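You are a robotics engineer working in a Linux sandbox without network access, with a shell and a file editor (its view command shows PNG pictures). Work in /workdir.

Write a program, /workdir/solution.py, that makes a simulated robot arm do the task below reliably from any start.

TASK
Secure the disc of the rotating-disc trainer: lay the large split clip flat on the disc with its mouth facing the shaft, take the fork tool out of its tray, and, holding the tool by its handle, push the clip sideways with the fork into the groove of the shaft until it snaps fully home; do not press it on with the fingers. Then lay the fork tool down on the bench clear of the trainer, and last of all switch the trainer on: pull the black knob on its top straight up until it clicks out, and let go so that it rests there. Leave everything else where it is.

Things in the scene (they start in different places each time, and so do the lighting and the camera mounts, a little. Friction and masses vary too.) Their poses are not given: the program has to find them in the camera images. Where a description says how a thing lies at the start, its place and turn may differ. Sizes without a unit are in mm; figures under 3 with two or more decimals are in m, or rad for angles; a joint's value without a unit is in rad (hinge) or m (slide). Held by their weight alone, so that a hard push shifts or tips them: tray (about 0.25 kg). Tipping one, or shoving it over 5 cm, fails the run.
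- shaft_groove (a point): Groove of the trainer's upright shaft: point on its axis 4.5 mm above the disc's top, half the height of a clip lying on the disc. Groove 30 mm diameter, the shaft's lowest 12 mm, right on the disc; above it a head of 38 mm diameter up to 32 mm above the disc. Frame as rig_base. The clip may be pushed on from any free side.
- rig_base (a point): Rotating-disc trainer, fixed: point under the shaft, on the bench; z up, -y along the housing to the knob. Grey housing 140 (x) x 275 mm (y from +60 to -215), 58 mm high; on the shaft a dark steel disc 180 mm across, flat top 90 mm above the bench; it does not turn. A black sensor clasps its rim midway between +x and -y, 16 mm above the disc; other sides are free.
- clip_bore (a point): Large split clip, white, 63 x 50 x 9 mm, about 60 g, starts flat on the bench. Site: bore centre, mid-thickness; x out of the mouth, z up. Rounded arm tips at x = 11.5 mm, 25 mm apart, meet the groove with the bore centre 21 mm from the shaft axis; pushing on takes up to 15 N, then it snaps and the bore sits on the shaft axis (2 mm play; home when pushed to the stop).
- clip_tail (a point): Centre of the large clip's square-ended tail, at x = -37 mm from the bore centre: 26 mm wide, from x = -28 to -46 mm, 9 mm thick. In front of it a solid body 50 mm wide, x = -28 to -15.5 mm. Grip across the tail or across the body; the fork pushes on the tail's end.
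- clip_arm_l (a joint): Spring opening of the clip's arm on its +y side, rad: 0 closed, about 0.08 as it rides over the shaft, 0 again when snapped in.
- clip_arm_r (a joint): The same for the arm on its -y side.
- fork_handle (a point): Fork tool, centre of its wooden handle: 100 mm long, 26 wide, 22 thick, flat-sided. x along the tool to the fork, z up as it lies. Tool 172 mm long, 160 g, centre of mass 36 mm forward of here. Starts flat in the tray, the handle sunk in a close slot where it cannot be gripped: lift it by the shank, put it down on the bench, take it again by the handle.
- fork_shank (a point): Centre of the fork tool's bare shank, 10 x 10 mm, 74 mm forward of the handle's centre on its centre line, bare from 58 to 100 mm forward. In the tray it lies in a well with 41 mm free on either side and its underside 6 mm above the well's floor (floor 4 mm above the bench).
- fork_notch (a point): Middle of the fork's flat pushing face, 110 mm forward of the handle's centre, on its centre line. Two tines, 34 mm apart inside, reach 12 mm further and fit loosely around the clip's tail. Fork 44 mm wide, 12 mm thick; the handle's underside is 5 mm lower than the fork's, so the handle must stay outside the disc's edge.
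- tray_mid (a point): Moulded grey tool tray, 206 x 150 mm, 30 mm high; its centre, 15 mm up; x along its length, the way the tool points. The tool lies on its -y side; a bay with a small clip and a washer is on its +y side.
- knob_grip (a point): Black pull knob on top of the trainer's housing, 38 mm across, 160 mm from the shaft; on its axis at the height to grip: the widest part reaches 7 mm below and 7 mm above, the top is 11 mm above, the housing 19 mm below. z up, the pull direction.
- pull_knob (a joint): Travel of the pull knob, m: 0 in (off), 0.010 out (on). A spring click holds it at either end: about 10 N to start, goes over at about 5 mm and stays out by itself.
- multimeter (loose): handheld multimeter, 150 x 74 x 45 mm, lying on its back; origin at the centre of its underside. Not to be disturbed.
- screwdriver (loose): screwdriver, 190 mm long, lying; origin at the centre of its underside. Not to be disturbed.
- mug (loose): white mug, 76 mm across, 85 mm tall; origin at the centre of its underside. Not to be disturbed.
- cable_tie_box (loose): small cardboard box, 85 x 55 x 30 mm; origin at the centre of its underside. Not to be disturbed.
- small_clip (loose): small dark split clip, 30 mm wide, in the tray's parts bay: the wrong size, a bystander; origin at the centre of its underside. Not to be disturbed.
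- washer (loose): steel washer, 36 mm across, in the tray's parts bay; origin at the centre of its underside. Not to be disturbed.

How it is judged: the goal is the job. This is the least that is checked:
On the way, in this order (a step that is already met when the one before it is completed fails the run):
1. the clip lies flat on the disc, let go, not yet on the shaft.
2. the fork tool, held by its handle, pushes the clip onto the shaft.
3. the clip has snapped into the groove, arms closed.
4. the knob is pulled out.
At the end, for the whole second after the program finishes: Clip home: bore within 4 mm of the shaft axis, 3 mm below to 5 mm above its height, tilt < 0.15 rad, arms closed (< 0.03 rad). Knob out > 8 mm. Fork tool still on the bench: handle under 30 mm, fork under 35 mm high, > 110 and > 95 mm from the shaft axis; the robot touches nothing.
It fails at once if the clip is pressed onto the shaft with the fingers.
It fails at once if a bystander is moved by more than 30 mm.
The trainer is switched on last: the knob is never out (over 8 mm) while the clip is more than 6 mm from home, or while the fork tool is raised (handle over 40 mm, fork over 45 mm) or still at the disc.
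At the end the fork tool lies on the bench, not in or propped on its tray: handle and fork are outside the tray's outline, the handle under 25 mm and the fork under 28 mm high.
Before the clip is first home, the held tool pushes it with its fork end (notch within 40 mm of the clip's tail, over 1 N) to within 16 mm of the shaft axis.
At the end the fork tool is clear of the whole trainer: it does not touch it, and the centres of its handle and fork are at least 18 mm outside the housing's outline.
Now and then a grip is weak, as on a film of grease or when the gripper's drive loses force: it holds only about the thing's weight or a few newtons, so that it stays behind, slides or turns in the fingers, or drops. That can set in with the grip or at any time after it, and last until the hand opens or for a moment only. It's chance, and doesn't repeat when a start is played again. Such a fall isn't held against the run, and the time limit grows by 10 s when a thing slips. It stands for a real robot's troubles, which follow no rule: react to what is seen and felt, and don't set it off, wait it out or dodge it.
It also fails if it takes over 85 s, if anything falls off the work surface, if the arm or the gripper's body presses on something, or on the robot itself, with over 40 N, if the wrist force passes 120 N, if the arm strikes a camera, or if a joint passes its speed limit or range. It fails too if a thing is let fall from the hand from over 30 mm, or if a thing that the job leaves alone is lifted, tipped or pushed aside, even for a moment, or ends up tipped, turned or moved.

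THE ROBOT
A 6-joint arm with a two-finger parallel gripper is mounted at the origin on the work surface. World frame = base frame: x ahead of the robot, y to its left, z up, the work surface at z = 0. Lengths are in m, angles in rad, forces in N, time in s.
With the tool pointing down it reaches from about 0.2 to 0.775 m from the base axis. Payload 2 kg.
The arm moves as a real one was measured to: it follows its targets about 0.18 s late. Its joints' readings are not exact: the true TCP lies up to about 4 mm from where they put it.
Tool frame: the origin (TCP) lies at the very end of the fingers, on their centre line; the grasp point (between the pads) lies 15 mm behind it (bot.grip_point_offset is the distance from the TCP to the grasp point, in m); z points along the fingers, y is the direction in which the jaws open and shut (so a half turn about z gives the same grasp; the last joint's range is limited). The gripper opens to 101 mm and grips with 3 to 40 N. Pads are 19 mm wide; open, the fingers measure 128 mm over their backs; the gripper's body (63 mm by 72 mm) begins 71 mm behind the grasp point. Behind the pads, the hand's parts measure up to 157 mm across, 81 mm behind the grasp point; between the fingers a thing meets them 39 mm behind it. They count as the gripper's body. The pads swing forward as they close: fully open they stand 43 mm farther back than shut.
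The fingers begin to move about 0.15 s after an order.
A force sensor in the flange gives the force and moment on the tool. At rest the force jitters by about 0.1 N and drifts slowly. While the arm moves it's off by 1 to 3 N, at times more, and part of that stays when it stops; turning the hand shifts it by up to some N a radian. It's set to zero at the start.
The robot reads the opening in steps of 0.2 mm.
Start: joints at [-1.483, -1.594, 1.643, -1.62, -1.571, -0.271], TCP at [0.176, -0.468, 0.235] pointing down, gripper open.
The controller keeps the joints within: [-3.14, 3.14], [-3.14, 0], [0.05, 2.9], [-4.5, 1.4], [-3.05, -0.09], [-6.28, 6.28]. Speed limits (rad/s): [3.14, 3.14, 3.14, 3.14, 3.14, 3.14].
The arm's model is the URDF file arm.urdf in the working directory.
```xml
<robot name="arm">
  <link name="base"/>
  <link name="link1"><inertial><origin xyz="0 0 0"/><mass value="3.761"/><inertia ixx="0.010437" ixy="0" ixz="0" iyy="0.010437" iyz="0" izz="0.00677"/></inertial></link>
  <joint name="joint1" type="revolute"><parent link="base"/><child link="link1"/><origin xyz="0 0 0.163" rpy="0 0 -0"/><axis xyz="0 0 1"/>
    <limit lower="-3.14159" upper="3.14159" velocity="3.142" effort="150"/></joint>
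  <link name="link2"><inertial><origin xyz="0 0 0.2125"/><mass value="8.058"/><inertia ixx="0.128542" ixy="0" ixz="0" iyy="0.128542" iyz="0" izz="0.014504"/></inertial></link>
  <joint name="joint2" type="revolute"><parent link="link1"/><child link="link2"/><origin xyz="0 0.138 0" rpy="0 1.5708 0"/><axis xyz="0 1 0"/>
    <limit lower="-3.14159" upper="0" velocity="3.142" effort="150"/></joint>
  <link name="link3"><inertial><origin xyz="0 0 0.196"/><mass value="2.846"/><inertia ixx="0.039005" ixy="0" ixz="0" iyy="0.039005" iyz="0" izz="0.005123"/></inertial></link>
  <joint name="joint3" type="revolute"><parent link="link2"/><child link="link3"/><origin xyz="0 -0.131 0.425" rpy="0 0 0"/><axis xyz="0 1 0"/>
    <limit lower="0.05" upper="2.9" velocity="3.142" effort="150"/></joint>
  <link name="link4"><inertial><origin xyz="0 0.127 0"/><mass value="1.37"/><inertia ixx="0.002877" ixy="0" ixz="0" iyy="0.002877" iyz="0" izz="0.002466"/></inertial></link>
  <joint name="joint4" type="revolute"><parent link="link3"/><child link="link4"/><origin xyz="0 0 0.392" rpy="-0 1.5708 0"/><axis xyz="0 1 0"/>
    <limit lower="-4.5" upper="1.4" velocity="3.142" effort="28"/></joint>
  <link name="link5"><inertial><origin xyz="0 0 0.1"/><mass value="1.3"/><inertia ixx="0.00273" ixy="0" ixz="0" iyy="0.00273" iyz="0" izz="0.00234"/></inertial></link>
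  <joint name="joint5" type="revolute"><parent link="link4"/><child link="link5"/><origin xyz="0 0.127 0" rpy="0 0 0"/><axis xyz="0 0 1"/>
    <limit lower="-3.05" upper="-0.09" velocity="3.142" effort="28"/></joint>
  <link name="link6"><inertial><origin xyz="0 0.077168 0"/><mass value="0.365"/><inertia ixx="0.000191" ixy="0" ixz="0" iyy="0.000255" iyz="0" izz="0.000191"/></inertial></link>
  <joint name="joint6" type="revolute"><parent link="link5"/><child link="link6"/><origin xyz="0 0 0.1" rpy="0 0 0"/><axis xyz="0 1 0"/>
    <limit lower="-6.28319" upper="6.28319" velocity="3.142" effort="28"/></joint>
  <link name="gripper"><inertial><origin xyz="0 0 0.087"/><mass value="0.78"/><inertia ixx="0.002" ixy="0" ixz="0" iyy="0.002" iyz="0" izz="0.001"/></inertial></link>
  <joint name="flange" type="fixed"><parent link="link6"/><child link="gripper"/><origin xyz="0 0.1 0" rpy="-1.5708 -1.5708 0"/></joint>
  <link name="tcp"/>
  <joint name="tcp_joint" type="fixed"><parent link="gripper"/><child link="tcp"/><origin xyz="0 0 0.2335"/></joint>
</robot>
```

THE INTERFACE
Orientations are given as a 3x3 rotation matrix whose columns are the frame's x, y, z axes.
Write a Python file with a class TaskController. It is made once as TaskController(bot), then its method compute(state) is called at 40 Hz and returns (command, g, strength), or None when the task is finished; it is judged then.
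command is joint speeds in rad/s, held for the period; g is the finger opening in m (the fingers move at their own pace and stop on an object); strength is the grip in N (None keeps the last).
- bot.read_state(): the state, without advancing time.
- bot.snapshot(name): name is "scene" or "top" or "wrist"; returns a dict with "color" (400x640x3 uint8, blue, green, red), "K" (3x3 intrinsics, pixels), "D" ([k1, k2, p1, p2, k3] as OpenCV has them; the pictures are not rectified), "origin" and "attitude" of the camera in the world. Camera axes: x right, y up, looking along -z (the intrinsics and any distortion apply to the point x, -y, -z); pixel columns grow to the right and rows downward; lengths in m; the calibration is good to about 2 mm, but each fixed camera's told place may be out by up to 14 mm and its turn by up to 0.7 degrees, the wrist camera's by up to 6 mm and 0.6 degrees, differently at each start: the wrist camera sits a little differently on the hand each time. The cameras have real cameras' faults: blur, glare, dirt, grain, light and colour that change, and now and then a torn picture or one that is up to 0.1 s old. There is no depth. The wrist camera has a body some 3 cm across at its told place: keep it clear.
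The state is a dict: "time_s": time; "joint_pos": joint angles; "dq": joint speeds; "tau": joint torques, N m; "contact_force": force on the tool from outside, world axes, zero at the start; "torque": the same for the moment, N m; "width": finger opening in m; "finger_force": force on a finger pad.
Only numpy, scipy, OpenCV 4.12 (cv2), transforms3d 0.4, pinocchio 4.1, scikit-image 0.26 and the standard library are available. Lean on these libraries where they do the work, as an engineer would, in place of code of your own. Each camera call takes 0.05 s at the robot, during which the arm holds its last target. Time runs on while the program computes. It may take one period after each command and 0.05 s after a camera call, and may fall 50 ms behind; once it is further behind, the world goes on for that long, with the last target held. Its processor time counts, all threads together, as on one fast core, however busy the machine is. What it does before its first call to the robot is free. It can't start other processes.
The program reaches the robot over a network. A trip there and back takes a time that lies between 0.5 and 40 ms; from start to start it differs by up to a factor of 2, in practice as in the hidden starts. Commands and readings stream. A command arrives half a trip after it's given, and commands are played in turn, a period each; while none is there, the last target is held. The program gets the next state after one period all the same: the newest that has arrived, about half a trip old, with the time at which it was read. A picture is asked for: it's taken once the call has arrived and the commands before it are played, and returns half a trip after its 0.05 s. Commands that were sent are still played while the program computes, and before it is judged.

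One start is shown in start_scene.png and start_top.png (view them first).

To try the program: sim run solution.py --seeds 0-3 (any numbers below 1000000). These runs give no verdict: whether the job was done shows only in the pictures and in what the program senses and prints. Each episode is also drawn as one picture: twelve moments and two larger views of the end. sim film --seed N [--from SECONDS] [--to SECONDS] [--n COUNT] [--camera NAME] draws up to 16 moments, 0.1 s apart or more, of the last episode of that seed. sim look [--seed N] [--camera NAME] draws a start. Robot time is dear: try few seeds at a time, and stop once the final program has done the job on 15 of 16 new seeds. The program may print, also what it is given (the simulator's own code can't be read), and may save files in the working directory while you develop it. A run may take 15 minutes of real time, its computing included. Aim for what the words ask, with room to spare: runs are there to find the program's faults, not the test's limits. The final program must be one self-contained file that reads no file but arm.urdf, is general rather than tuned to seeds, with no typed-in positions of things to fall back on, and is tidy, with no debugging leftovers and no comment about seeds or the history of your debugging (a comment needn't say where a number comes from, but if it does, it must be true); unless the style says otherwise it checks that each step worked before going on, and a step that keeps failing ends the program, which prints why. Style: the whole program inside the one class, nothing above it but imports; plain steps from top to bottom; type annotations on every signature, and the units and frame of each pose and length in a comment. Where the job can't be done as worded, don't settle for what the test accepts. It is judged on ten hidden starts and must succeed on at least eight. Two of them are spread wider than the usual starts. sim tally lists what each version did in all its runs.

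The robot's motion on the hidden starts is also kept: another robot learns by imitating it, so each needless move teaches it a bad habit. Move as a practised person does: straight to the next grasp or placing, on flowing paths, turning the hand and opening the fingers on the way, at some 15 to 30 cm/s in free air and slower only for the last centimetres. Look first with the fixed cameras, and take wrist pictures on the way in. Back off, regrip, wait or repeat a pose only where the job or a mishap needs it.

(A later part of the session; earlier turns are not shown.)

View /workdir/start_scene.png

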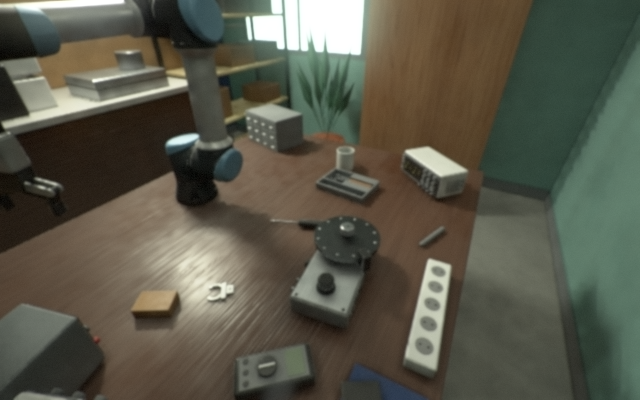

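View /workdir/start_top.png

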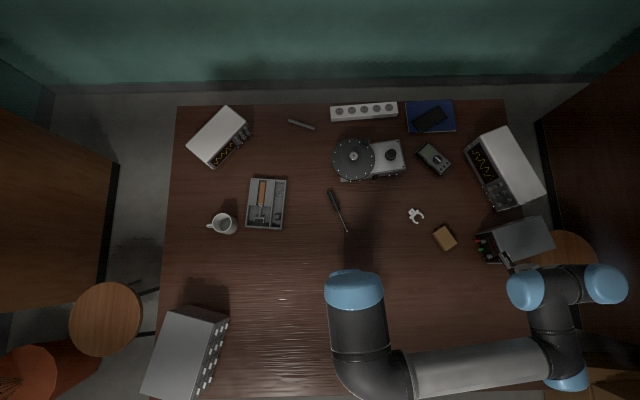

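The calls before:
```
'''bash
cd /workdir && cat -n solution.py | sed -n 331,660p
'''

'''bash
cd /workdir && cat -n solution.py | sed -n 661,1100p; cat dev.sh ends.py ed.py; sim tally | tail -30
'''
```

```text
   331	            return self.HOUSING_TOP
   332	        return self.TRAY_TOP if self.outside(self.tray, self.TRAY, pose) == 0 else 0.0
   333	
   334	    def clip_height(self, clip: np.ndarray) -> float:
   335	        return self.surface(self.ahead(clip, self.BODY_GRIP[0]))
   336	
   337	    def tool_height(self, tool: np.ndarray) -> float:
   338	        """Height (m) at which the tool rests: in its slot, propped on something, or on the bench."""
   339	        if np.all(np.abs(self.relative(self.tray, tool)) < [0.012, 0.006, np.inf, 0.07]):
   340	            return self.TRAY_FLOOR
   341	        propped = any(self.surface(self.ahead(tool, along)) > 0 for along in (-0.045, 0.0, 0.06, self.NOTCH))
   342	        return self.PROPPED if propped else 0.0
   343	
   344	    def tool_lies_clear(self) -> bool:
   345	        points = [self.ahead(self.tool, along) for along in (-0.04, 0.0, 0.06, self.NOTCH)]
   346	        return all(self.outside(self.tray, self.TRAY, point) > 0.012
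   347	                   and self.outside(self.rig, self.HOUSING, point) > 0.028
   348	                   and np.linalg.norm(point[:2] - self.rig[:2]) > 0.115 for point in points)
   349	
   350	    def move_map(self, rig: np.ndarray) -> None:
   351	        """Takes the trainer's pose from the wrist camera, and shifts what the fixed cameras found with it."""
   352	        for place in (self.map_corner, self.tray, self.tool, self.regrip_spot, self.rest_spot):
   353	            place[:2] += rig[:2] - self.rig[:2]
   354	        self.rig = rig
   355	
   356	    def box_cells(self, pose: np.ndarray, box: tuple[float, ...]) -> np.ndarray:
   357	        """Map cells at the corners of a box (m) given in a pose's frame."""
   358	        corners = np.array([[box[0], box[2]], [box[1], box[2]], [box[1], box[3]], [box[0], box[3]]])
   359	        world = corners @ self.frame(pose)[:2, :2].T + pose[:2]
   360	        return np.rint((world - self.map_corner) / self.MAP_CELL).astype(np.int32)
   361	
   362	    @staticmethod
   363	    def clutter_within(clutter: np.ndarray, cells: np.ndarray) -> float:
   364	        """Number of taken map cells in the convex hull of some cells."""
   365	        mask = cv2.fillConvexPoly(np.zeros(clutter.shape, np.uint8), cv2.convexHull(cells), 1)
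   366	        return cv2.mean(clutter, mask)[0] * cv2.countNonZero(mask)
   367	
   368	    def map_clutter(self, top: dict) -> None:
   369	        """Marks all that stands out from the bench around it, and the things whose outlines are known."""
   370	        plan = self.plan_view(top, np.r_[self.map_corner, 0.01], self.MAP_SIZE, self.MAP_CELL)
   371	        for channel in (self.BLUE, self.RED):
   372	            shade = 45 * np.log(cv2.GaussianBlur(plan[..., channel], (0, 0), 1.0) + 20)
   373	            contrast = np.abs(shade - cv2.medianBlur(np.rint(shade).astype(np.uint8), 13))
   374	            self.clutter = np.maximum(self.clutter, contrast / max(6 * np.median(contrast), 4.0) - 1).clip(0, 1)
   375	        cv2.fillConvexPoly(self.clutter, self.box_cells(self.clip, (-0.056, 0.027, -0.035, 0.035)), 0)
   376	        housing, disc = (-0.085, 0.07, -0.215, 0.06), (-0.09, 0.09, -0.07, 0.09)  # m, boxes in the trainer's frame
   377	        for pose, box in ((self.tray, self.TRAY), (self.rig, housing), (self.rig, disc)):
   378	            cv2.fillConvexPoly(self.clutter, self.box_cells(pose, box), 1)
   379	            ground = self.map_corner + self.box_cells(pose, box) * self.MAP_CELL
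   380	            pixels = self.project(top, top["camera"], np.c_[ground, np.full(4, self.TRAY_TOP)]).astype(np.int32)
   381	            cv2.polylines(cv2.fillConvexPoly(top["hidden"], pixels, 1), [pixels], True, 1, 7)
   382	        # The screwdriver's blade is too thin to stand out, so it is found by its shape.
   383	        screwdriver, _ = self.search(top, self.screwdriver_edges, np.array([0.42, 0, 0, 0]), (0.2, 0.35), np.pi, 0.004)
   384	        cv2.fillConvexPoly(self.clutter, self.box_cells(screwdriver, (-0.1, 0.105, -0.012, 0.012)), 1)
   385	
   386	    def free_spot(self, start: np.ndarray, then: np.ndarray, turn: float, caution: float) -> np.ndarray:
   387	        """Tool pose on bare bench with room for the hand, by a short way from a start pose to a later one.
   388	
   389	        The tool turns by up to an angle (rad). Each taken map cell it passes over counts as a length (m) of way.
   390	        """
   391	        room, body = (-0.075, 0.147, -0.06, 0.06), (-0.06, 0.13, -0.04, 0.04)  # m, boxes in the tool's frame
   392	        rows, columns = np.mgrid[:self.MAP_SIZE[1]:2, :self.MAP_SIZE[0]:2].reshape(2, -1)
   393	        places = self.map_corner + np.c_[columns, rows] * self.MAP_CELL
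   394	        yaws = start[3] + np.linspace(-turn, turn, 9)
   395	        by_yaw = []
   396	        for yaw in yaws:
   397	            centre = np.r_[self.map_corner + 40 * self.MAP_CELL, 0, yaw]
   398	            kernel = cv2.fillConvexPoly(np.zeros((81, 81), np.float32), self.box_cells(centre, room), 1)
   399	            kernel += 0.03 * cv2.dilate(kernel, np.ones((9, 9)))  # a little more room is worth a little more way
   400	            taken = cv2.filter2D(self.clutter, -1, kernel)[rows, columns]
   401	            reach = np.linalg.norm(places + 0.05 * np.array([np.cos(yaw), np.sin(yaw)]), axis=1)
   402	            turns = abs(yaw - start[3]) + 0.7 * abs(self.wrap(then[3] - yaw))
   403	            by_yaw.append(np.where((reach > 0.28) & (reach < 0.69), 0.08 * turns + 0.05 * taken, np.inf))
   404	        spots = np.c_[places, np.zeros(len(places)), yaws[np.argmin(by_yaw, axis=0)]]
   405	        costs = (np.min(by_yaw, axis=0) + np.linalg.norm(places - start[:2], axis=1)
   406	                 + 0.3 * np.linalg.norm(places - then[:2], axis=1))
   407	        around_tray = self.box_cells(self.tray, tuple(np.add(self.TRAY, [-0.02, 0.02, -0.02, 0.02])))
   408	        in_the_way = cv2.fillConvexPoly(self.clutter.copy(), around_tray, 0)
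   409	        cv2.fillConvexPoly(in_the_way, self.box_cells(self.tray, self.PARTS_BAY), 0.01)
   410	        best = np.argsort(costs)[:400]
   411	        for index in best:
   412	            swept = np.r_[self.box_cells(start, body), self.box_cells(spots[index], body)]
   413	            costs[index] += caution * self.clutter_within(in_the_way, swept)
   414	        return spots[best[np.argmin(costs[best])]]
   415	
   416	    def choose_clip_grip(self) -> tuple[float, float]:
   417	        """Across the body, where the clip balances, unless the hand has more room at the tail."""
   418	        body, tail = (self.clutter_within(self.clutter, self.box_cells(
   419	            self.clip, (along - 0.017, along + 0.017, -width / 2 - 0.038, width / 2 + 0.038)))
   420	            for along, width in (self.BODY_GRIP, self.TAIL_GRIP))
   421	        return self.TAIL_GRIP if tail < body - 2 else self.BODY_GRIP
   422	
   423	    # ------------------------------------------------------------------ handling
   424	
   425	    def hand_for(self, pose: np.ndarray) -> np.ndarray:
   426	        """Hand pose that puts the held thing at a pose."""
   427	        return self.ahead(pose, -self.held[0], -self.held[2])
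   428	
   429	    @staticmethod
   430	    def pads_back(width: float) -> float:
   431	        """How far (m) the pads' ends stand behind the TCP at an opening (m), as if on 55 mm links."""
   432	        shut = 0.058  # sine of the links' angle when the fingers are shut
   433	        return 0.055 * (np.sqrt(1 - shut ** 2) - np.sqrt(1 - (shut + width / 0.110) ** 2))
   434	
   435	    def grip_is_weak(self) -> bool:
   436	        return self.state["finger_force"] < 0.5 * self.strength
   437	
   438	    def approach(self, name: str, edges: np.ndarray, guess: np.ndarray, along: float) -> Steps:
   439	        """Comes down over a place on a thing's x axis (m) and returns the thing's pose as seen from there."""
   440	        yield from self.hover(self.ahead(guess, along, 0.075), self.CLEAR)
   441	        pose = self.sight(edges, guess, 0.04, 0.3)
   442	        if pose is None:
   443	            self.lost_at = self.hand()
   444	            raise self.Mishap(f"the {name} is not where it was")
   445	        return pose
   446	
   447	    def take(self, pose: np.ndarray, along: float, width: float, above: float, strength: float,
   448	             feel: float = 0.0) -> Steps:
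   449	        """Grips a thing at a place along its x axis, with the pads' ends a little above its underside.
   450	
   451	        Lengths are in m. Where it is not known what lies below, the hand feels its way over the last part.
   452	        """
   453	        grip = self.ahead(pose, along, above - self.pads_back(width))
   454	        self.tare()
   455	        across = self.stroke(np.r_[grip[:2], self.goal[2], grip[3]])
   456	        self.stroke(grip + [0, 0, feel, 0], 0.1, least=across + 0.25 if self.goal[2] > grip[2] + 0.02 else 0.0)
   457	        if (yield from self.follow(self.time_left(), up=12.0)):
   458	            self.lost_at = self.hand()
   459	            raise self.Mishap("the fingers came down on something")
   460	        if feel:
   461	            yield from self.follow(self.LAG)
   462	            if (yield from self.creep(np.array([0, 0, -1.0]), feel, 0.011, 4.0)):
   463	                yield from self.follow(self.stroke(self.goal + [0, 0, 0.004, 0]))
   464	        for _ in range(2):
   465	            yield from self.close(width - 0.012 if width > 0.03 else 0.0, strength)
   466	            if abs(self.state["width"] - width) > 0.005:
   467	                break
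   468	            if not self.grip_is_weak():
   469	                self.holding, self.taken_at = True, self.hand()
   470	                self.held = np.array([-along, 0, pose[2] - self.goal[2], 0])
   471	                return
   472	            yield from self.let_go(width + 0.012)
   473	        yield from self.let_go(width + 0.014)
   474	        raise self.Mishap("the fingers got no hold")
   475	
   476	    def close(self, opening: float, strength: float) -> Steps:
   477	        """Closes the fingers towards an opening (m) until they grip or stop."""
   478	        self.opening, self.strength = opening, strength
   479	        widths = []
   480	        while len(widths) < 40:
   481	            yield from self.tick()
   482	            widths.append(self.state["width"])
   483	            stopped = len(widths) > 16 and np.ptp(widths[-4:]) < 0.0003
   484	            if stopped or self.state["finger_force"] > 0.7 * strength:
   485	                return
   486	
   487	    def let_go(self, opening: float) -> Steps:
   488	        """Opens the fingers to a width (m) and waits until they are off the thing."""
   489	        self.opening, self.holding = opening, False
   490	        free = min(self.state["width"] + 0.004, opening - 0.002)
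   491	        for _ in range(40):
   492	            yield from self.tick()
   493	            if self.state["width"] > free:
   494	                return
   495	        raise RuntimeError("the fingers do not open")
   496	
   497	    def set_down(self, pose: np.ndarray, opening: float) -> Steps:
   498	        """Lowers the held thing to a pose until it is felt to rest, and opens the fingers to a width (m)."""
   499	        hand = self.hand_for(pose)
   500	        self.tare()
   501	        across = self.stroke(np.r_[hand[:2], self.goal[2], hand[3]])
   502	        self.stroke(hand + [0, 0, 0.002, 0], 0.08, least=across + 0.25)
   503	        if (yield from self.follow(self.time_left() + 0.05, up=10.0)):
   504	            # It hangs low or askew: loosely held, it settles flat on the way down.
   505	            self.strength = 5.0
   506	            yield from self.follow(0.2)
   507	            yield from self.follow(self.stroke(hand + [0, 0, 0.004, 0], 0.02) + 0.1, up=20.0)
   508	        yield from self.creep(np.array([0, 0, -1.0]), 0.007, 0.008, 3.0)
   509	        yield from self.let_go(opening)
   510	
   511	    def lay_tool(self, spot: np.ndarray) -> Steps:
   512	        """Sets the tool down on a spot and sees how it lies."""
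   513	        yield from self.set_down(spot, self.HANDLE_GRIP[1] + 0.016)
   514	        tool = self.sight(self.tool_edges, spot, 0.025, 0.1)
   515	        if tool is None:
   516	            self.lost_at = self.hand()
   517	            raise self.Mishap("the tool does not lie where it was put")
   518	        self.tool = tool
   519	        if not self.tool_lies_clear():
   520	            raise self.Mishap("the tool does not lie clear")
   521	
   522	    def free_hand(self) -> Steps:
   523	        """After a mishap: sets whatever is still in the hand down on the spot."""
   524	        if self.holding:
   525	            drop = max(self.goal[2] - max(self.surface(self.goal), self.TRAY_TOP) - 0.012, 0.0)  # m
   526	            yield from self.follow(self.stroke(self.goal - [0, 0, drop, 0], 0.1) + self.LAG, up=10.0)
   527	            yield from self.creep(np.array([0, 0, -1.0]), 0.05, 0.011, 8.0)
   528	            yield from self.let_go(self.state["width"] + 0.016)
   529	            self.lost_at = self.hand()
   530	
   531	    # ------------------------------------------------------------------ motion
   532	
   533	    @staticmethod
   534	    def frame(pose: np.ndarray) -> np.ndarray:
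   535	        """4x4 transform of a pose."""
   536	        c, s = np.cos(pose[3]), np.sin(pose[3])
   537	        return np.array([[c, -s, 0, pose[0]], [s, c, 0, pose[1]], [0, 0, 1, pose[2]], [0, 0, 0, 1]])
   538	
   539	    @staticmethod
   540	    def ahead(pose: np.ndarray, along: float, up: float = 0.0) -> np.ndarray:
   541	        """A pose shifted along its own x axis and upward (m)."""
   542	        return pose + [along * np.cos(pose[3]), along * np.sin(pose[3]), up, 0]
   543	
   544	    @staticmethod
   545	    def wrap(angle: float) -> float:
   546	        return (angle + np.pi) % (2 * np.pi) - np.pi
   547	
   548	    def relative(self, base: np.ndarray, pose: np.ndarray) -> np.ndarray:
   549	        """A pose in the frame of a base pose."""
   550	        return np.r_[(pose[:3] - base[:3]) @ self.frame(base)[:3, :3], self.wrap(pose[3] - base[3])]
   551	
   552	    def hand(self) -> np.ndarray:
   553	        """Hand pose by the joints' readings."""
   554	        pin.framesForwardKinematics(self.model, self.data, np.array(self.state["joint_pos"]))
   555	        tcp = self.data.oMf[self.tcp]
   556	        yaw = np.arctan2(tcp.rotation[1, 0], tcp.rotation[0, 0])
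   557	        return np.r_[tcp.translation, self.goal[3] + self.wrap(yaw - self.goal[3])]
   558	
   559	    def felt(self) -> np.ndarray:
   560	        """Force on the fingertips since the last tare (N, world axes). The moment gives its level part best."""
   561	        lever = 0.32  # m
   562	        moment = self.state["torque"]
   563	        return np.array([-moment[1] / lever, moment[0] / lever, self.state["contact_force"][2]]) - self.force_zero
   564	
   565	    def tare(self) -> None:
   566	        self.force_zero += self.felt()
   567	
   568	    def target(self) -> np.ndarray:
   569	        """Hand pose to be sent now: the goal, less what the strokes have yet to cover."""
   570	        return self.goal - sum(change * (1 + np.cos(np.pi * max(gone, 0) / duration)) / 2
   571	                               for gone, duration, change in self.strokes)
   572	
   573	    def tick(self) -> Steps:
   574	        """Advances the strokes by one period, sends the joint speeds for that, and watches grip and force."""
   575	        self.strokes = [(gone + self.PERIOD, duration, change) for gone, duration, change in self.strokes
   576	                        if gone + self.PERIOD < duration]
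   577	        target = self.target()
   578	        attitude = self.frame(target)[:3, :3] * [1, -1, -1]
   579	        joints = self.joints.copy()
   580	        for _ in range(2):
   581	            jacobian = pin.computeFrameJacobian(self.model, self.data, joints, self.tcp, pin.LOCAL_WORLD_ALIGNED)
   582	            pin.framesForwardKinematics(self.model, self.data, joints)
   583	            tcp = self.data.oMf[self.tcp]
   584	            error = np.r_[target[:3] - tcp.translation, pin.log3(attitude @ tcp.rotation.T)]
   585	            joints += np.linalg.solve(jacobian, error)
   586	        joints = joints.clip(self.model.lowerPositionLimit + 0.05, self.model.upperPositionLimit - 0.05)
   587	        speeds = (joints - self.joints) / self.PERIOD
   588	        speeds /= max(1.0, np.abs(speeds).max() / 2.6)  # rad/s
   589	        self.joints += speeds * self.PERIOD
   590	        yield speeds, self.opening, self.strength
   591	
   592	        if self.holding and self.state["width"] < self.opening + 0.002:
   593	            self.halt()
   594	            stayed = np.linalg.norm((self.hand() - self.taken_at)[:3] / [0.01, 0.01, 0.06]) < 1
   595	            self.holding, self.lost_at = False, None if stayed else self.hand()
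   596	            raise self.Mishap("it stayed behind" if stayed else "it fell out of the fingers")
   597	        was_pressed, self.pressed = self.pressed, np.linalg.norm(self.state["contact_force"]) > 60.0
   598	        if self.pressed and not was_pressed:
   599	            self.goal, self.strokes = self.hand(), []
   600	            raise self.Mishap("the hand met something hard")
   601	
   602	    def halt(self) -> None:
   603	        self.goal, self.strokes = self.target(), []
   604	
   605	    def plan(self, pose: np.ndarray, speed: float) -> tuple[np.ndarray, float]:
   606	        """Change of the hand pose from the goal to a pose, and the time (s) it takes at a mean speed (m/s)."""
   607	        change = pose - self.goal
   608	        change[3] = self.wrap(change[3])
   609	        swing = np.arctan2(pose[1], pose[0]) - np.arctan2(self.goal[1], self.goal[0])
   610	        last_joint = self.joints[5] + swing - change[3]
   611	        if abs(last_joint) > 5.8 and abs(change[3]) > 0.5:
   612	            change[3] += np.sign(last_joint) * 2 * np.pi
   613	        distance, turn = np.linalg.norm(change[:3]), abs(swing - change[3])
   614	        return change, max(distance / speed, 2 * np.sqrt(distance), turn / 1.45, 0.7 * np.sqrt(turn), 0.1)
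   615	
   616	    def stroke(self, pose: np.ndarray, speed: float = 0.2, least: float = 0.0, delay: float = 0.0) -> float:
   617	        """Adds a smooth stroke to a hand pose, blended with those under way. Returns its duration (s)."""
   618	        change, duration = self.plan(pose, speed)
   619	        duration = max(duration, least)
   620	        self.strokes.append((-delay, duration, change))
   621	        self.goal = self.goal + change
   622	        return duration
   623	
   624	    def time_left(self) -> float:
   625	        return max([duration - gone for gone, duration, _ in self.strokes], default=0.0)
   626	
   627	    def travel(self, pose: np.ndarray, height: float) -> None:
   628	        """Adds the strokes of an arc to a hand pose that crosses at a height (m) or more."""
   629	        if np.all(np.abs(self.relative(self.goal, pose)) < [0.04, 0.02, np.inf, 0.3]):  # there is nothing to cross
   630	            height = pose[2]
   631	        delay = 0.0
   632	        if self.goal[2] < height:
   633	            delay = 0.55 * self.stroke(np.r_[self.goal[:2], height, self.goal[3]])
   634	        across = self.stroke(np.r_[pose[:2], max(height, pose[2]), pose[3]], delay=delay)
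   635	        down = self.plan(pose, 0.2)[1]
   636	        self.stroke(pose, delay=delay + max(across - 0.8 * down, 0.6 * across))
   637	
   638	    def hover(self, pose: np.ndarray, height: float) -> Steps:
   639	        """Travels to a hand pose and returns as the hand sinks slowly on from there, steady for a picture."""
   640	        self.travel(pose, height)
   641	        arrival = self.time_left()
   642	        self.stroke(self.goal - [0, 0, 0.015, 0], least=0.8, delay=max(arrival - 0.25, 0.0))
   643	        yield from self.follow(arrival + 0.15)
   644	
   645	    def follow(self, duration: float, up: float = np.inf, side: float = np.inf) -> Steps:
   646	        """Lets the strokes run for a time (s). Stops and returns True at an upward or a level force (N)."""
   647	        for _ in range(round(duration / self.PERIOD)):
   648	            yield from self.tick()
   649	            if self.felt()[2] > up or np.linalg.norm(self.felt()[:2]) > side:
   650	                self.goal, self.strokes = self.hand(), []
   651	                return True
   652	        return False
   653	
   654	    def creep(self, direction: np.ndarray, distance: float, speed: float, force: float) -> Steps:
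   655	        """Feels its way up to a distance (m) along a world direction. Returns True if a force (N) stops it."""
   656	        rest = min(-direction @ self.felt(), 1.5)  # N
   657	        for count in range(round((distance / speed + self.LAG) / self.PERIOD)):
   658	            if count * speed * self.PERIOD < distance:
   659	                self.goal[:3] += direction * speed * self.PERIOD
   660	            yield from self.tick()
```

```text
   661	            if -direction @ self.felt() > rest + force:
   662	                self.halt()
   663	                self.goal[:3] += direction * ((self.hand() - self.goal)[:3] @ direction - 0.0002)
   664	                return True
   665	        return False
   666	
   667	    # ------------------------------------------------------------------ looking
   668	
   669	    def calibrate_wrist_camera(self) -> None:
   670	        """Finds how the wrist camera really sits on the hand, from the outline of the open fingers."""
   671	        def camera_at(error: np.ndarray) -> np.ndarray:
   672	            return self.told_mount @ pin.exp6(error).homogeneous
   673	
   674	        errors = []
   675	        for _ in range(6):
   676	            view = self.make_view(self.bot.snapshot("wrist"))
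   677	            self.told_mount = np.linalg.solve(self.frame(self.hand()), view["camera"])
   678	            spread = np.repeat([0.002, 0.0015], 3)  # m and rad
   679	            error, quality = self.fit(view, self.finger_edges, camera_at, np.zeros(6), spread, (20, 14, 8, 4, 3, 2))
   680	            if quality > 0.6:
   681	                errors.append(error)
   682	            if len(errors) == 2:
   683	                self.mount_error = pin.exp6(np.mean(errors, axis=0)).homogeneous
   684	                return
   685	        raise RuntimeError("the wrist camera does not show the fingers")
   686	
   687	    def make_view(self, shot: dict) -> dict:
   688	        """A picture's channels, mask of pixels to ignore, intrinsics, and camera (world; x right, y down, z ahead)."""
   689	        camera = np.eye(4)
   690	        camera[:3, :3], camera[:3, 3] = np.array(shot["attitude"]) * [1, -1, -1], shot["origin"]
   691	        image = cv2.transform(cv2.GaussianBlur(shot["color"].astype(np.float32), (5, 5), 0.8), self.CHANNELS)
   692	        hidden = np.ones(image.shape[:2], np.uint8)
   693	        hidden[4:-4, 4:-4] = 0
   694	        return {"image": image, "hidden": hidden, "K": np.array(shot["K"]), "D": np.array(shot["D"]), "camera": camera}
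   695	
   696	    def fixed_view(self, name: str) -> dict:
   697	        """The median of three pictures, which is rid of tears and of some grain."""
   698	        a, b, c = (self.bot.snapshot(name) for _ in range(3))
   699	        low, high = np.minimum(a["color"], b["color"]), np.maximum(a["color"], b["color"])
   700	        return self.make_view({**a, "color": c["color"].clip(low, high)})
   701	
   702	    def wrist_view(self) -> dict:
   703	        """A wrist picture with its true camera frame, in the world and on the hand, and a mask of the hand."""
   704	        view = self.make_view(self.bot.snapshot("wrist"))
   705	        self.state = self.bot.read_state()
   706	        view["camera"] = view["camera"] @ self.mount_error
   707	        view["on_hand"] = self.told_mount @ self.mount_error
   708	        half = self.state["width"] / 2
   709	        finger = np.array([  # m in the frame of the hand's pose, with z from the pads' ends
   710	            [0.01, half + 0.015, 0], [0.01, half - 0.001, 0], [-0.01, half - 0.001, 0], [-0.01, half - 0.001, 0.022],
   711	            [0.01, 0, 0.08], [0.01, 0, 0.12], [0.01, half + 0.03, 0.12], [0.01, half + 0.03, 0.045],
   712	            [0.01, half + 0.015, 0.03]]) + [0, 0, self.pads_back(2 * half) - 0.001]
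   713	        for side in (1, -1):
   714	            pixels = self.project(view, view["on_hand"], finger * [1, side, 1])
   715	            cv2.fillPoly(view["hidden"], [pixels.astype(np.int32)], 1)
   716	        return view
   717	
   718	    def find_on_bench(self, name: str, top: dict, edges: np.ndarray, height: float) -> np.ndarray:
   719	        """Pose of a thing at a height (m) anywhere in the arm's reach, from above or else from the side."""
   720	        for camera in ("top", "scene"):
   721	            view = top if camera == "top" else self.fixed_view(camera)
   722	            pose, _ = self.search(view, edges, np.array([0.47, 0, height, 0]), (0.3, 0.58), np.pi, 0.004)
   723	            pose, score = self.search(view, edges, pose, (0.015, 0.015), 0.2, 0.002)
   724	            if score > 0.42:
   725	                return pose
   726	        raise RuntimeError(f"the {name} is not to be seen")
   727	
   728	    def sight(self, edges: np.ndarray, guess: np.ndarray, reach: float, turn: float,
   729	              view: dict | None = None) -> np.ndarray | None:
   730	        """Pose of a thing within a reach (m) and a turn (rad) of a guess; None if three pictures lack it."""
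   731	        best, best_quality = None, 0.36
   732	        for _ in range(3):
   733	            view = view or self.wrist_view()
   734	            pose, _ = self.search(view, edges[::2], guess, (reach, reach), turn, 0.002)
   735	            pose, quality = self.refine(view, edges, pose)
   736	            if quality > best_quality:
   737	                best, best_quality = pose, quality
   738	            if quality > 0.5:
   739	                break
   740	            view = None
   741	        return best
   742	
   743	    def sight_held(self, edges: np.ndarray, reach: float, view: dict, height_spread: float = 0.0) -> np.ndarray | None:
   744	        """Pose of the held thing in the frame of the hand's pose, within a reach (m) of where it was."""
   745	        view = {**view, "camera": view["on_hand"]}
   746	        pose, _ = self.search(view, edges, self.held, (reach, 0.002), 0.0, 0.001)
   747	        pose, quality = self.refine(view, edges, pose, height_spread)
   748	        return pose if quality > 0.4 else None
   749	
   750	    def tool_has_slipped(self, slide: float = 0.005) -> bool:
   751	        """Whether the fork has slid (m) or tipped in the hand. Notes how far ahead of the hand it is."""
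   752	        x, _, z, _ = self.held
   753	        for _ in range(2):
   754	            held = self.sight_held(self.fork_edges, 0.025, self.wrist_view(), 0.005)
   755	            self.held[0] = x if held is None else held[0]
   756	            if held is not None and abs(held[0] - x) < slide and -0.011 < held[2] - z < 0.006:
   757	                return False
   758	        return True
   759	
   760	    def sight_propped_tool(self, along: float) -> np.ndarray:
   761	        """Pose of a level tool that shares a place on its x axis (m) with the slanting one in the picture."""
   762	        view, pivot = self.wrist_view(), np.array([along, 0, 0.011])  # m in the tool's frame
   763	        best, best_quality = self.tool, 0.0
   764	        for pitch in (-0.5, -0.33, -0.17, 0.0, 0.2):
   765	            slant, edges = pin.rpy.rpyToMatrix(0.0, pitch, 0.0), self.tool_edges.copy()
   766	            edges[:, :3], edges[:, 3:6] = (edges[:, :3] - pivot) @ slant.T + pivot, edges[:, 3:6] @ slant.T
   767	            lowest = max(-edges[:, 2].min() + 0.017, 0.0)  # m: the height at which one end touches the bench
   768	            for height in lowest + np.array([0.003, 0.015, 0.028]):
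   769	                guess = np.r_[self.tool[:2], height, self.tool[3]]
   770	                pose, score = self.search(view, edges[::2], guess, (0.035, 0.035), 0.3, 0.002)
   771	                pose, quality = self.refine(view, edges, pose, 0.003)
   772	                if quality + score > best_quality:
   773	                    best, best_quality = pose, quality + score
   774	        return best
   775	
   776	    def sight_knob_out(self) -> bool | None:
   777	        """Whether the knob stands out; None if the pictures do not tell."""
   778	        for _ in range(3):
   779	            view = self.wrist_view()
   780	            rig, panel_quality = self.refine(view, self.panel_edges, self.rig)
   781	            for travel in (self.KNOB_TRAVEL, 0.0):
   782	                knob, quality = self.refine(view, self.knob_edges, rig + [0, 0, travel, 0], 0.003, 0.0003)
   783	                if min(quality, panel_quality) > 0.6:
   784	                    return bool(knob[2] - rig[2] > 0.7 * self.KNOB_TRAVEL)
   785	        return None
   786	
   787	    def search_around(self, name: str, edges: np.ndarray, heights: tuple[float, ...],
   788	                      height_at: Callable[[np.ndarray], float]) -> Steps:
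   789	        """Looks from higher up for a thing that went missing. Where it lies decides its height (m)."""
   790	        self.opening = 0.08
   791	        for along in (0.0, -0.1, 0.1):
   792	            self.travel(np.r_[self.ahead(self.lost_at, along)[:2], 0.18, self.lost_at[3]], 0.18)
   793	            yield from self.follow(self.time_left() + self.LAG)
   794	            view = self.wrist_view()
   795	            best, best_quality = None, 0.4
   796	            for height in heights:
   797	                middle = np.r_[self.goal[:2], height, 0]
   798	                pose, _ = self.search(view, edges[::2], middle, (0.18, 0.18), np.pi, 0.003)
   799	                pose[2] = height_at(pose)
   800	                pose, _ = self.search(view, edges, pose, (0.015, 0.015), 0.12, 0.0015)
   801	                pose, quality = self.refine(view, edges, pose)
   802	                if quality > best_quality:
   803	                    best, best_quality = pose, quality
   804	            if best is not None:
   805	                self.lost_at = None
   806	                return best
   807	        raise RuntimeError(f"the {name} cannot be found again")
   808	
   809	    # ------------------------------------------------------------------ matching edges
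   810	
   811	    @staticmethod
   812	    def project(view: dict, camera: np.ndarray, points: np.ndarray) -> np.ndarray:
   813	        """Pixels of points (m) given in the same frame as the camera."""
   814	        local = (points - camera[:3, 3]) @ camera[:3, :3]
   815	        return cv2.projectPoints(local, np.zeros(3), np.zeros(3), view["K"], view["D"])[0][:, 0]
   816	
   817	    @staticmethod
   818	    def plan_view(view: dict, corner: np.ndarray, size: tuple[int, int], cell: float) -> np.ndarray:
   819	        """The picture laid on the level plane through a corner (m): columns along x, rows along y."""
   820	        camera = view["camera"]
   821	        to_ray = camera[:3, :3].T @ np.c_[[cell, 0, 0], [0, cell, 0], corner - camera[:3, 3]]
   822	        maps = cv2.initUndistortRectifyMap(view["K"], view["D"], np.linalg.inv(to_ray), np.eye(3), size, cv2.CV_32FC1)
   823	        return cv2.remap(view["image"], *maps, cv2.INTER_LINEAR, borderMode=cv2.BORDER_REPLICATE)
   824	
   825	    def search(self, view: dict, edges: np.ndarray, guess: np.ndarray, reach: tuple[float, float],
   826	               turn: float, cell: float) -> tuple[np.ndarray, float]:
   827	        """Best pose on a grid (m) within a reach in x and y (m) and a turn (rad) of a guess, and its score.
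   828	
   829	        The score, up to 1, is how well the picture's gradients point across the model's edges.
   830	        """
   831	        level = np.median(edges[:, 2])
   832	        eye = view["camera"][:3, 3] - guess[:3]
   833	        radius = np.linalg.norm(edges[:, :2], axis=1)
   834	        border = int((radius.max() + np.ptp(edges[:, 2])) / cell) + 2
   835	        half = np.ceil(np.array(reach) / cell).astype(int)
   836	        corner = np.r_[guess[:2] - (half + border) * cell, guess[2] + level]
   837	        extent = tuple((2 * (half + border) + 1).tolist())
   838	        plan = self.plan_view(view, corner, extent, cell)
   839	        shown = self.plan_view({**view, "image": view["hidden"]}, corner, extent, cell) == 0
   840	        responses = {}
   841	        for channel, sign in np.unique(edges[:, 7:], axis=0).astype(int).tolist():
   842	            layer = cv2.GaussianBlur(plan[..., channel], (5, 5), 0.7)
   843	            gx, gy = cv2.Sobel(layer, -1, 1, 0, scale=1 / 8), cv2.Sobel(layer, -1, 0, 1, scale=1 / 8)
   844	            size = cv2.magnitude(gx, gy)
   845	            size += 3 * np.median(size[::3, ::3]) + 1
   846	            gx, gy = gx / size * shown, gy / size * shown
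   847	            for k in range(16):
   848	                rise = cv2.addWeighted(gx, np.cos(k * np.pi / 8), gy, np.sin(k * np.pi / 8), 0)
   849	                responses[channel, sign, k] = rise * -sign if sign else np.abs(rise) - 0.1
   850	        best, best_score = guess, -np.inf
   851	        columns, rows = 2 * half + 1
   852	        shrink = (eye[2] - level) / (eye[2] - edges[:, 2:3])
   853	        count = int(turn * radius.mean() / cell / 1.3)
   854	        for yaw in guess[3] + np.arange(-count, count + 1) * turn / max(count, 1):
   855	            turned = edges[:, :2] @ self.frame(np.array([0, 0, 0, yaw]))[:2, :2].T
   856	            cells = np.rint((eye[:2] + (turned - eye[:2]) * shrink) / cell) + border
   857	            outward = np.rint((np.arctan2(-edges[:, 3], edges[:, 4]) + yaw) * 8 / np.pi) % 16
   858	            score = np.zeros((rows, columns), np.float32)
   859	            for u, v, channel, sign, k in np.c_[cells.clip(0, 2 * border), edges[:, 7:], outward].astype(int).tolist():
   860	                score += responses[channel, sign, k][v:v + rows, u:u + columns]
   861	            _, top, _, place = cv2.minMaxLoc(score)
   862	            if top > best_score:
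   863	                best, best_score = np.r_[guess[:2] + (place - half) * cell, guess[2], yaw], top
   864	        return best, best_score / len(edges)
   865	
   866	    def match_edges(self, view: dict, camera: np.ndarray, edges: np.ndarray, span: int) -> tuple[np.ndarray, ...]:
   867	        """Looks a span (pixels) to either side of each visible edge point for the edge in the picture.
   868	
   869	        Returns the points (m, model frame), the pixels found, the edges' normals in the picture, and weights.
   870	        """
   871	        points = edges[:, :3].copy()
   872	        to_eye = camera[:3, 3] - points
   873	        facing = (to_eye[:, 0] * edges[:, 4] - to_eye[:, 1] * edges[:, 3] > 0.1 * to_eye[:, 2]) & (edges[:, 6] > 0)
   874	        points[facing, 2] -= edges[facing, 6]  # a wall that faces the camera ends at its foot
   875	        pixels = self.project(view, camera, points)
   876	        along = self.project(view, camera, points + 0.001 * edges[:, 3:6]) - pixels
   877	        normal = along[:, ::-1] * [-1, 1] / np.linalg.norm(along, axis=1, keepdims=True)
   878	        steps = np.arange(-span - 1, span + 1.01, 0.5)
   879	        samples = (pixels[:, None] + steps[:, None] * normal[:, None]).astype(np.float32)
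   880	        profile = cv2.remap(view["image"], samples, None, cv2.INTER_LINEAR, borderMode=cv2.BORDER_REPLICATE)
   881	        fall = profile[:, :-2] - profile[:, 2:]
   882	        index = np.arange(len(edges))
   883	        signed = fall[index, :, edges[:, 7].astype(int)] * edges[:, 8:]
   884	        fall = np.where(edges[:, 8:] == 0, np.abs(fall).max(axis=2), signed)
   885	        peak = (fall[:, 1:-1] >= fall[:, :-2]) & (fall[:, 1:-1] > fall[:, 2:])
   886	        k = 1 + np.argmax(fall[:, 1:-1] * peak * np.exp(-(steps[2:-2] / span) ** 2), axis=1)
   887	        before, top, after = fall[index, k - 1], fall[index, k], fall[index, k + 1]
   888	        offset = steps[k + 1] + 0.25 * ((after - before) / np.maximum(2 * top - before - after, 1e-6)).clip(-1, 1)
   889	        weight = np.clip(top / 6, 0, 1) * peak[index, k - 1] * np.where(facing, 0.5, 1)
   890	        column, row = pixels.clip(0, np.array(view["hidden"].shape[::-1]) - 1).astype(int).T
   891	        seen = view["hidden"][row, column] == 0
   892	        return points[seen], (pixels + offset[:, None] * normal)[seen], normal[seen], weight[seen]
   893	
   894	    def fit(self, view: dict, edges: np.ndarray, camera_at: Callable[[np.ndarray], np.ndarray], start: np.ndarray,
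   895	            spread: np.ndarray, spans: tuple[int, ...]) -> tuple[np.ndarray, float]:
   896	        """Fits the numbers that place the camera in a model's frame, each expected within a spread of its start.
   897	
   898	        Returns them, and the share of the visible edge points that then lie on an edge in the picture.
   899	        """
   900	        def gaps(x: np.ndarray) -> np.ndarray:
   901	            return np.sum((self.project(view, camera_at(start + x * spread), points) - found) * normal, axis=1)
   902	
   903	        def residuals(x: np.ndarray) -> np.ndarray:
   904	            return np.r_[gaps(x) * weight, x * 0.5]
   905	
   906	        x = np.zeros(len(start))
   907	        for span in spans:
   908	            points, found, normal, weight = self.match_edges(view, camera_at(start + x * spread), edges, span)
   909	            if len(points) < max(12, len(edges) // 5):
   910	                return start, 0.0
   911	            x = least_squares(residuals, x, loss="soft_l1", f_scale=span / 6, max_nfev=4).x
   912	        return start + x * spread, float(np.mean((np.abs(gaps(x)) < 1.2) & (weight > 0.3)))
   913	
   914	    def refine(self, view: dict, edges: np.ndarray, pose: np.ndarray, height_spread: float = 0.0,
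   915	               spread: float = 0.01) -> tuple[np.ndarray, float]:
   916	        """Fits a thing's pose, its height and place expected within spreads (m). Returns it and its quality."""
   917	        def camera_at(trial: np.ndarray) -> np.ndarray:
   918	            return np.linalg.solve(self.frame(trial), view["camera"])
   919	
   920	        return self.fit(view, edges, camera_at, pose, np.array([spread, spread, height_spread, 8 * spread]), (4, 3, 2))
   921	
   922	    # ------------------------------------------------------------------ the things' edges
   923	
   924	    @staticmethod
   925	    def outline(corners: list | np.ndarray, z: float, step: float, channel: int, sign: int,
   926	                wall: float = 0.0) -> np.ndarray:
   927	        """Edge points a step apart along a line that has the thing on its left, as the camera sees it.
   928	
   929	        Takes mm: the corners are (x, y) at a height z, or (x, y, z), and a wall may drop from the edge.
   930	        The thing is brighter (sign 1) or darker (-1) than its surroundings in a channel, or either (0).
   931	        A row holds: point (m, 3), direction (3), height of the wall (m), channel, sign.
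   932	        """
   933	        line = np.array(corners, float)
   934	        if line.shape[1] == 2:
   935	            line = np.c_[line, np.full(len(line), z)]
   936	        rows = []
   937	        for a, b in zip(line[:-1], line[1:]):
   938	            length = np.linalg.norm(b - a)
   939	            count = max(1, round(length / step))
   940	            for share in (np.arange(count) + 0.5) / count:
   941	                rows.append([*(a + share * (b - a)) / 1000, *(b - a) / length, wall / 1000, channel, sign])
   942	        return np.array(rows)
   943	
   944	    @staticmethod
   945	    def arc(x: float, y: float, radius: float, count: int, first: float = 0.0, last: float = 360.0) -> np.ndarray:
   946	        """Corners of a number of sides that touch a circle between two angles (degrees); lengths in mm."""
   947	        angle = np.radians(np.linspace(first, last, count + 1))
   948	        radius /= np.cos((angle[1] - angle[0]) / 2)
   949	        return np.c_[x + radius * np.cos(angle), y + radius * np.sin(angle)]
   950	
   951	    @staticmethod
   952	    def mirrored(*parts: np.ndarray) -> np.ndarray:
   953	        """Edge points together with their mirror images in the x axis."""
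   954	        half = np.vstack(parts)
   955	        return np.vstack([half, half * [1, -1, 1, -1, 1, -1, 1, 1, 1]])
   956	
   957	    def make_edge_models(self) -> None:
   958	        """The things' edges, in mm in the frame of each thing's pose."""
   959	        line, arc = self.outline, self.arc
   960	        grey, blue, red, warm = self.GREY, self.BLUE, self.RED, self.WARM
   961	        self.clip_edges = self.mirrored(
   962	            line([(-16, 25), (-28, 25), (-28, 13), (-46, 13), (-46, 0)], 9, 3, blue, 1, 9),
   963	            line([(14, 21.5), (2.5, 25.5), (-7.5, 24.5), (-13.5, 21.3)], 9, 4, blue, 1, 9),
   964	            line(arc(11.5, 17.3, 5, 4, -160, 40), 9, 9, blue, 1, 9),
   965	            line([(-15.3, 0), (-15.3, 9.5), (-6, 17), (4, 18.2)], 9, 4, blue, 1, 9))
   966	
   967	        handle = self.mirrored(line([(45, 12.5), (-45, 12.5)], 23, 5, warm, 1),
   968	                               line([(-50, 10), (-50, 0)], 23, 4, warm, 1), line([(50, 0), (50, 9)], 22, 4, warm, 1))
   969	        self.fork_edges = self.mirrored(
   970	            line([(110, 0), (110, 17), (122, 17), (122, 22), (100, 22), (100, 5), (60, 5)], 17, 3, grey, 0))
   971	        self.tool_edges = np.vstack([handle, self.fork_edges])
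   972	        tray = line([(-61, -46), (145, -46), (145, 104), (-61, 104), (-61, -46)], 26, 16, warm, -1)
   973	        self.tray_edges = np.vstack([handle, tray, self.fork_edges[::5]])
   974	        self.screwdriver_edges = self.mirrored(line([(5, 11), (-95, 11), (-95, 0)], 11, 10, red, -1),
   975	                                               line([(92, 4), (12, 4)], 8, 12, blue, 1))
   976	
   977	        housing = line([(-70, -70), (-70, -215), (70, -215), (70, -100)], 55, 12, blue, 1)
   978	        head = line(arc(0, 0, 19, 16), 119, 9, grey, 1)
   979	        rim = line(arc(0, 0, 90, 24, -20, 200), 90, 99, warm, -1)
   980	        rim_over_housing = line(arc(0, 0, 90, 12, 225, 295), 90, 99, grey, -1)
   981	        dots = [line(arc(78 * np.cos(a), 78 * np.sin(a), 3.5, 6), 90, 9, grey, 1) for a in np.arange(12) * np.pi / 6]
   982	        screws = [line(arc(x, -202.3, 3.6, 10), 58, 9, grey, -1) for x in (-56.3, 56.3)]
   983	        knob_ring = line(arc(0, -160, 23, 24, 180, 360), 58, 9, grey, -1)
   984	        self.knob_edges = line(arc(0, -160, 19, 17, 15, 165), 84, 9, grey, -1)
   985	        self.rig_outline = np.vstack([housing, head, rim, rim_over_housing, line(arc(0, -160, 20, 16), 75, 9, grey, -1)])
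   986	        self.rig_edges = np.vstack([head, line(arc(0, 0, 3.3, 8), 122, 9, grey, -1), rim, *dots])
   987	        self.panel_edges = np.vstack([knob_ring, *screws])
   988	
   989	        # The fully open fingers, in the frame of the hand's pose.
   990	        self.finger_edges = np.vstack([
   991	            line([(8, -64.1, 72), (8, -64.1, 46)], 0, 2, red, -1),
   992	            line([(8, -62, 43.6), (8, -56, 43.6)], 0, 1, red, -1),
   993	            line([(6, -51.3, 43), (-7, -51.3, 43)], 0, 2, red, -1),
   994	            line([(8, -37, 83.9), (8, -13, 89)], 0, 3, red, -1),
   995	            line([(8, 13, 89), (8, 37, 83.9)], 0, 3, red, -1),
   996	            line([(8, 56, 43.6), (8, 62, 43.6)], 0, 1, red, -1),
   997	            line([(8, 64.3, 46), (8, 63.8, 72)], 0, 2, red, -1)])
#!/bin/bash
cd /workdir; (cat solution.py; echo; echo "VERB=${V:-1}"; cat devtail.py; [ -n "$2" ] && cat $2) > dev.py; sim run dev.py --seeds $1
import sys,glob,cv2,os,numpy as np
from u import tile
I=[]
for s in sys.argv[1:]:
    f=max(glob.glob(f'pics/film_*_{s}.png'),key=os.path.getmtime);im=cv2.imread(f)[675:];a=np.hstack([cv2.resize(im[60:400,180:480],(282,320)),cv2.resize(im[90:290,790:1010],(352,320),interpolation=2)]);cv2.putText(a,s,(5,25),0,.8,(0,255,255),2);I.append(a)
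cv2.imwrite('e.png',tile(I,3))
def sub(*pairs):
    s=open('/workdir/solution.py').read()
    for a,b in pairs:
        assert s.count(a)==1,(s.count(a),a)
        s=s.replace(a,b)
    open('/workdir/solution.py','w').write(s)
version 1, probe.py: 24 runs, on seeds 0-23; peak wrist force 0 N, highest fall 0 mm, largest shift of a thing to be left alone 0 mm
version 2, survey.py: 1 runs, on seeds 2; peak wrist force 74 N, highest fall 0 mm, largest shift of a thing to be left alone 0 mm
version 3, dev.py: 1 runs, on seeds 2; peak wrist force 28 N, highest fall 0 mm, largest shift of a thing to be left alone 0 mm
version 4, dev.py: 4 runs, on seeds 0-3; peak wrist force 56 N, highest fall 1 mm, largest shift of a thing to be left alone 2 mm
version 5, dev.py: 2 runs, on seeds 0-1; peak wrist force 16 N, highest fall 0 mm, largest shift of a thing to be left alone 0 mm
version 6, dev.py: 16 runs, on seeds 0,4-18; peak wrist force 24 N, highest fall 1 mm, largest shift of a thing to be left alone 0 mm
version 7, dev.py: 8 runs, on seeds 0-6,8; peak wrist force 23 N, highest fall 103 mm, largest shift of a thing to be left alone 0 mm
version 8, dev.py: 8 runs, on seeds 1-5,7-8,10; peak wrist force 123 N, highest fall 61 mm, largest shift of a thing to be left alone 10 mm
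version 9, dev.py: 8 runs, on seeds 2-3,5,7-8,10-12; peak wrist force 25 N, highest fall 90 mm, largest shift of a thing to be left alone 2 mm
The program as it stands hasn't run.
```

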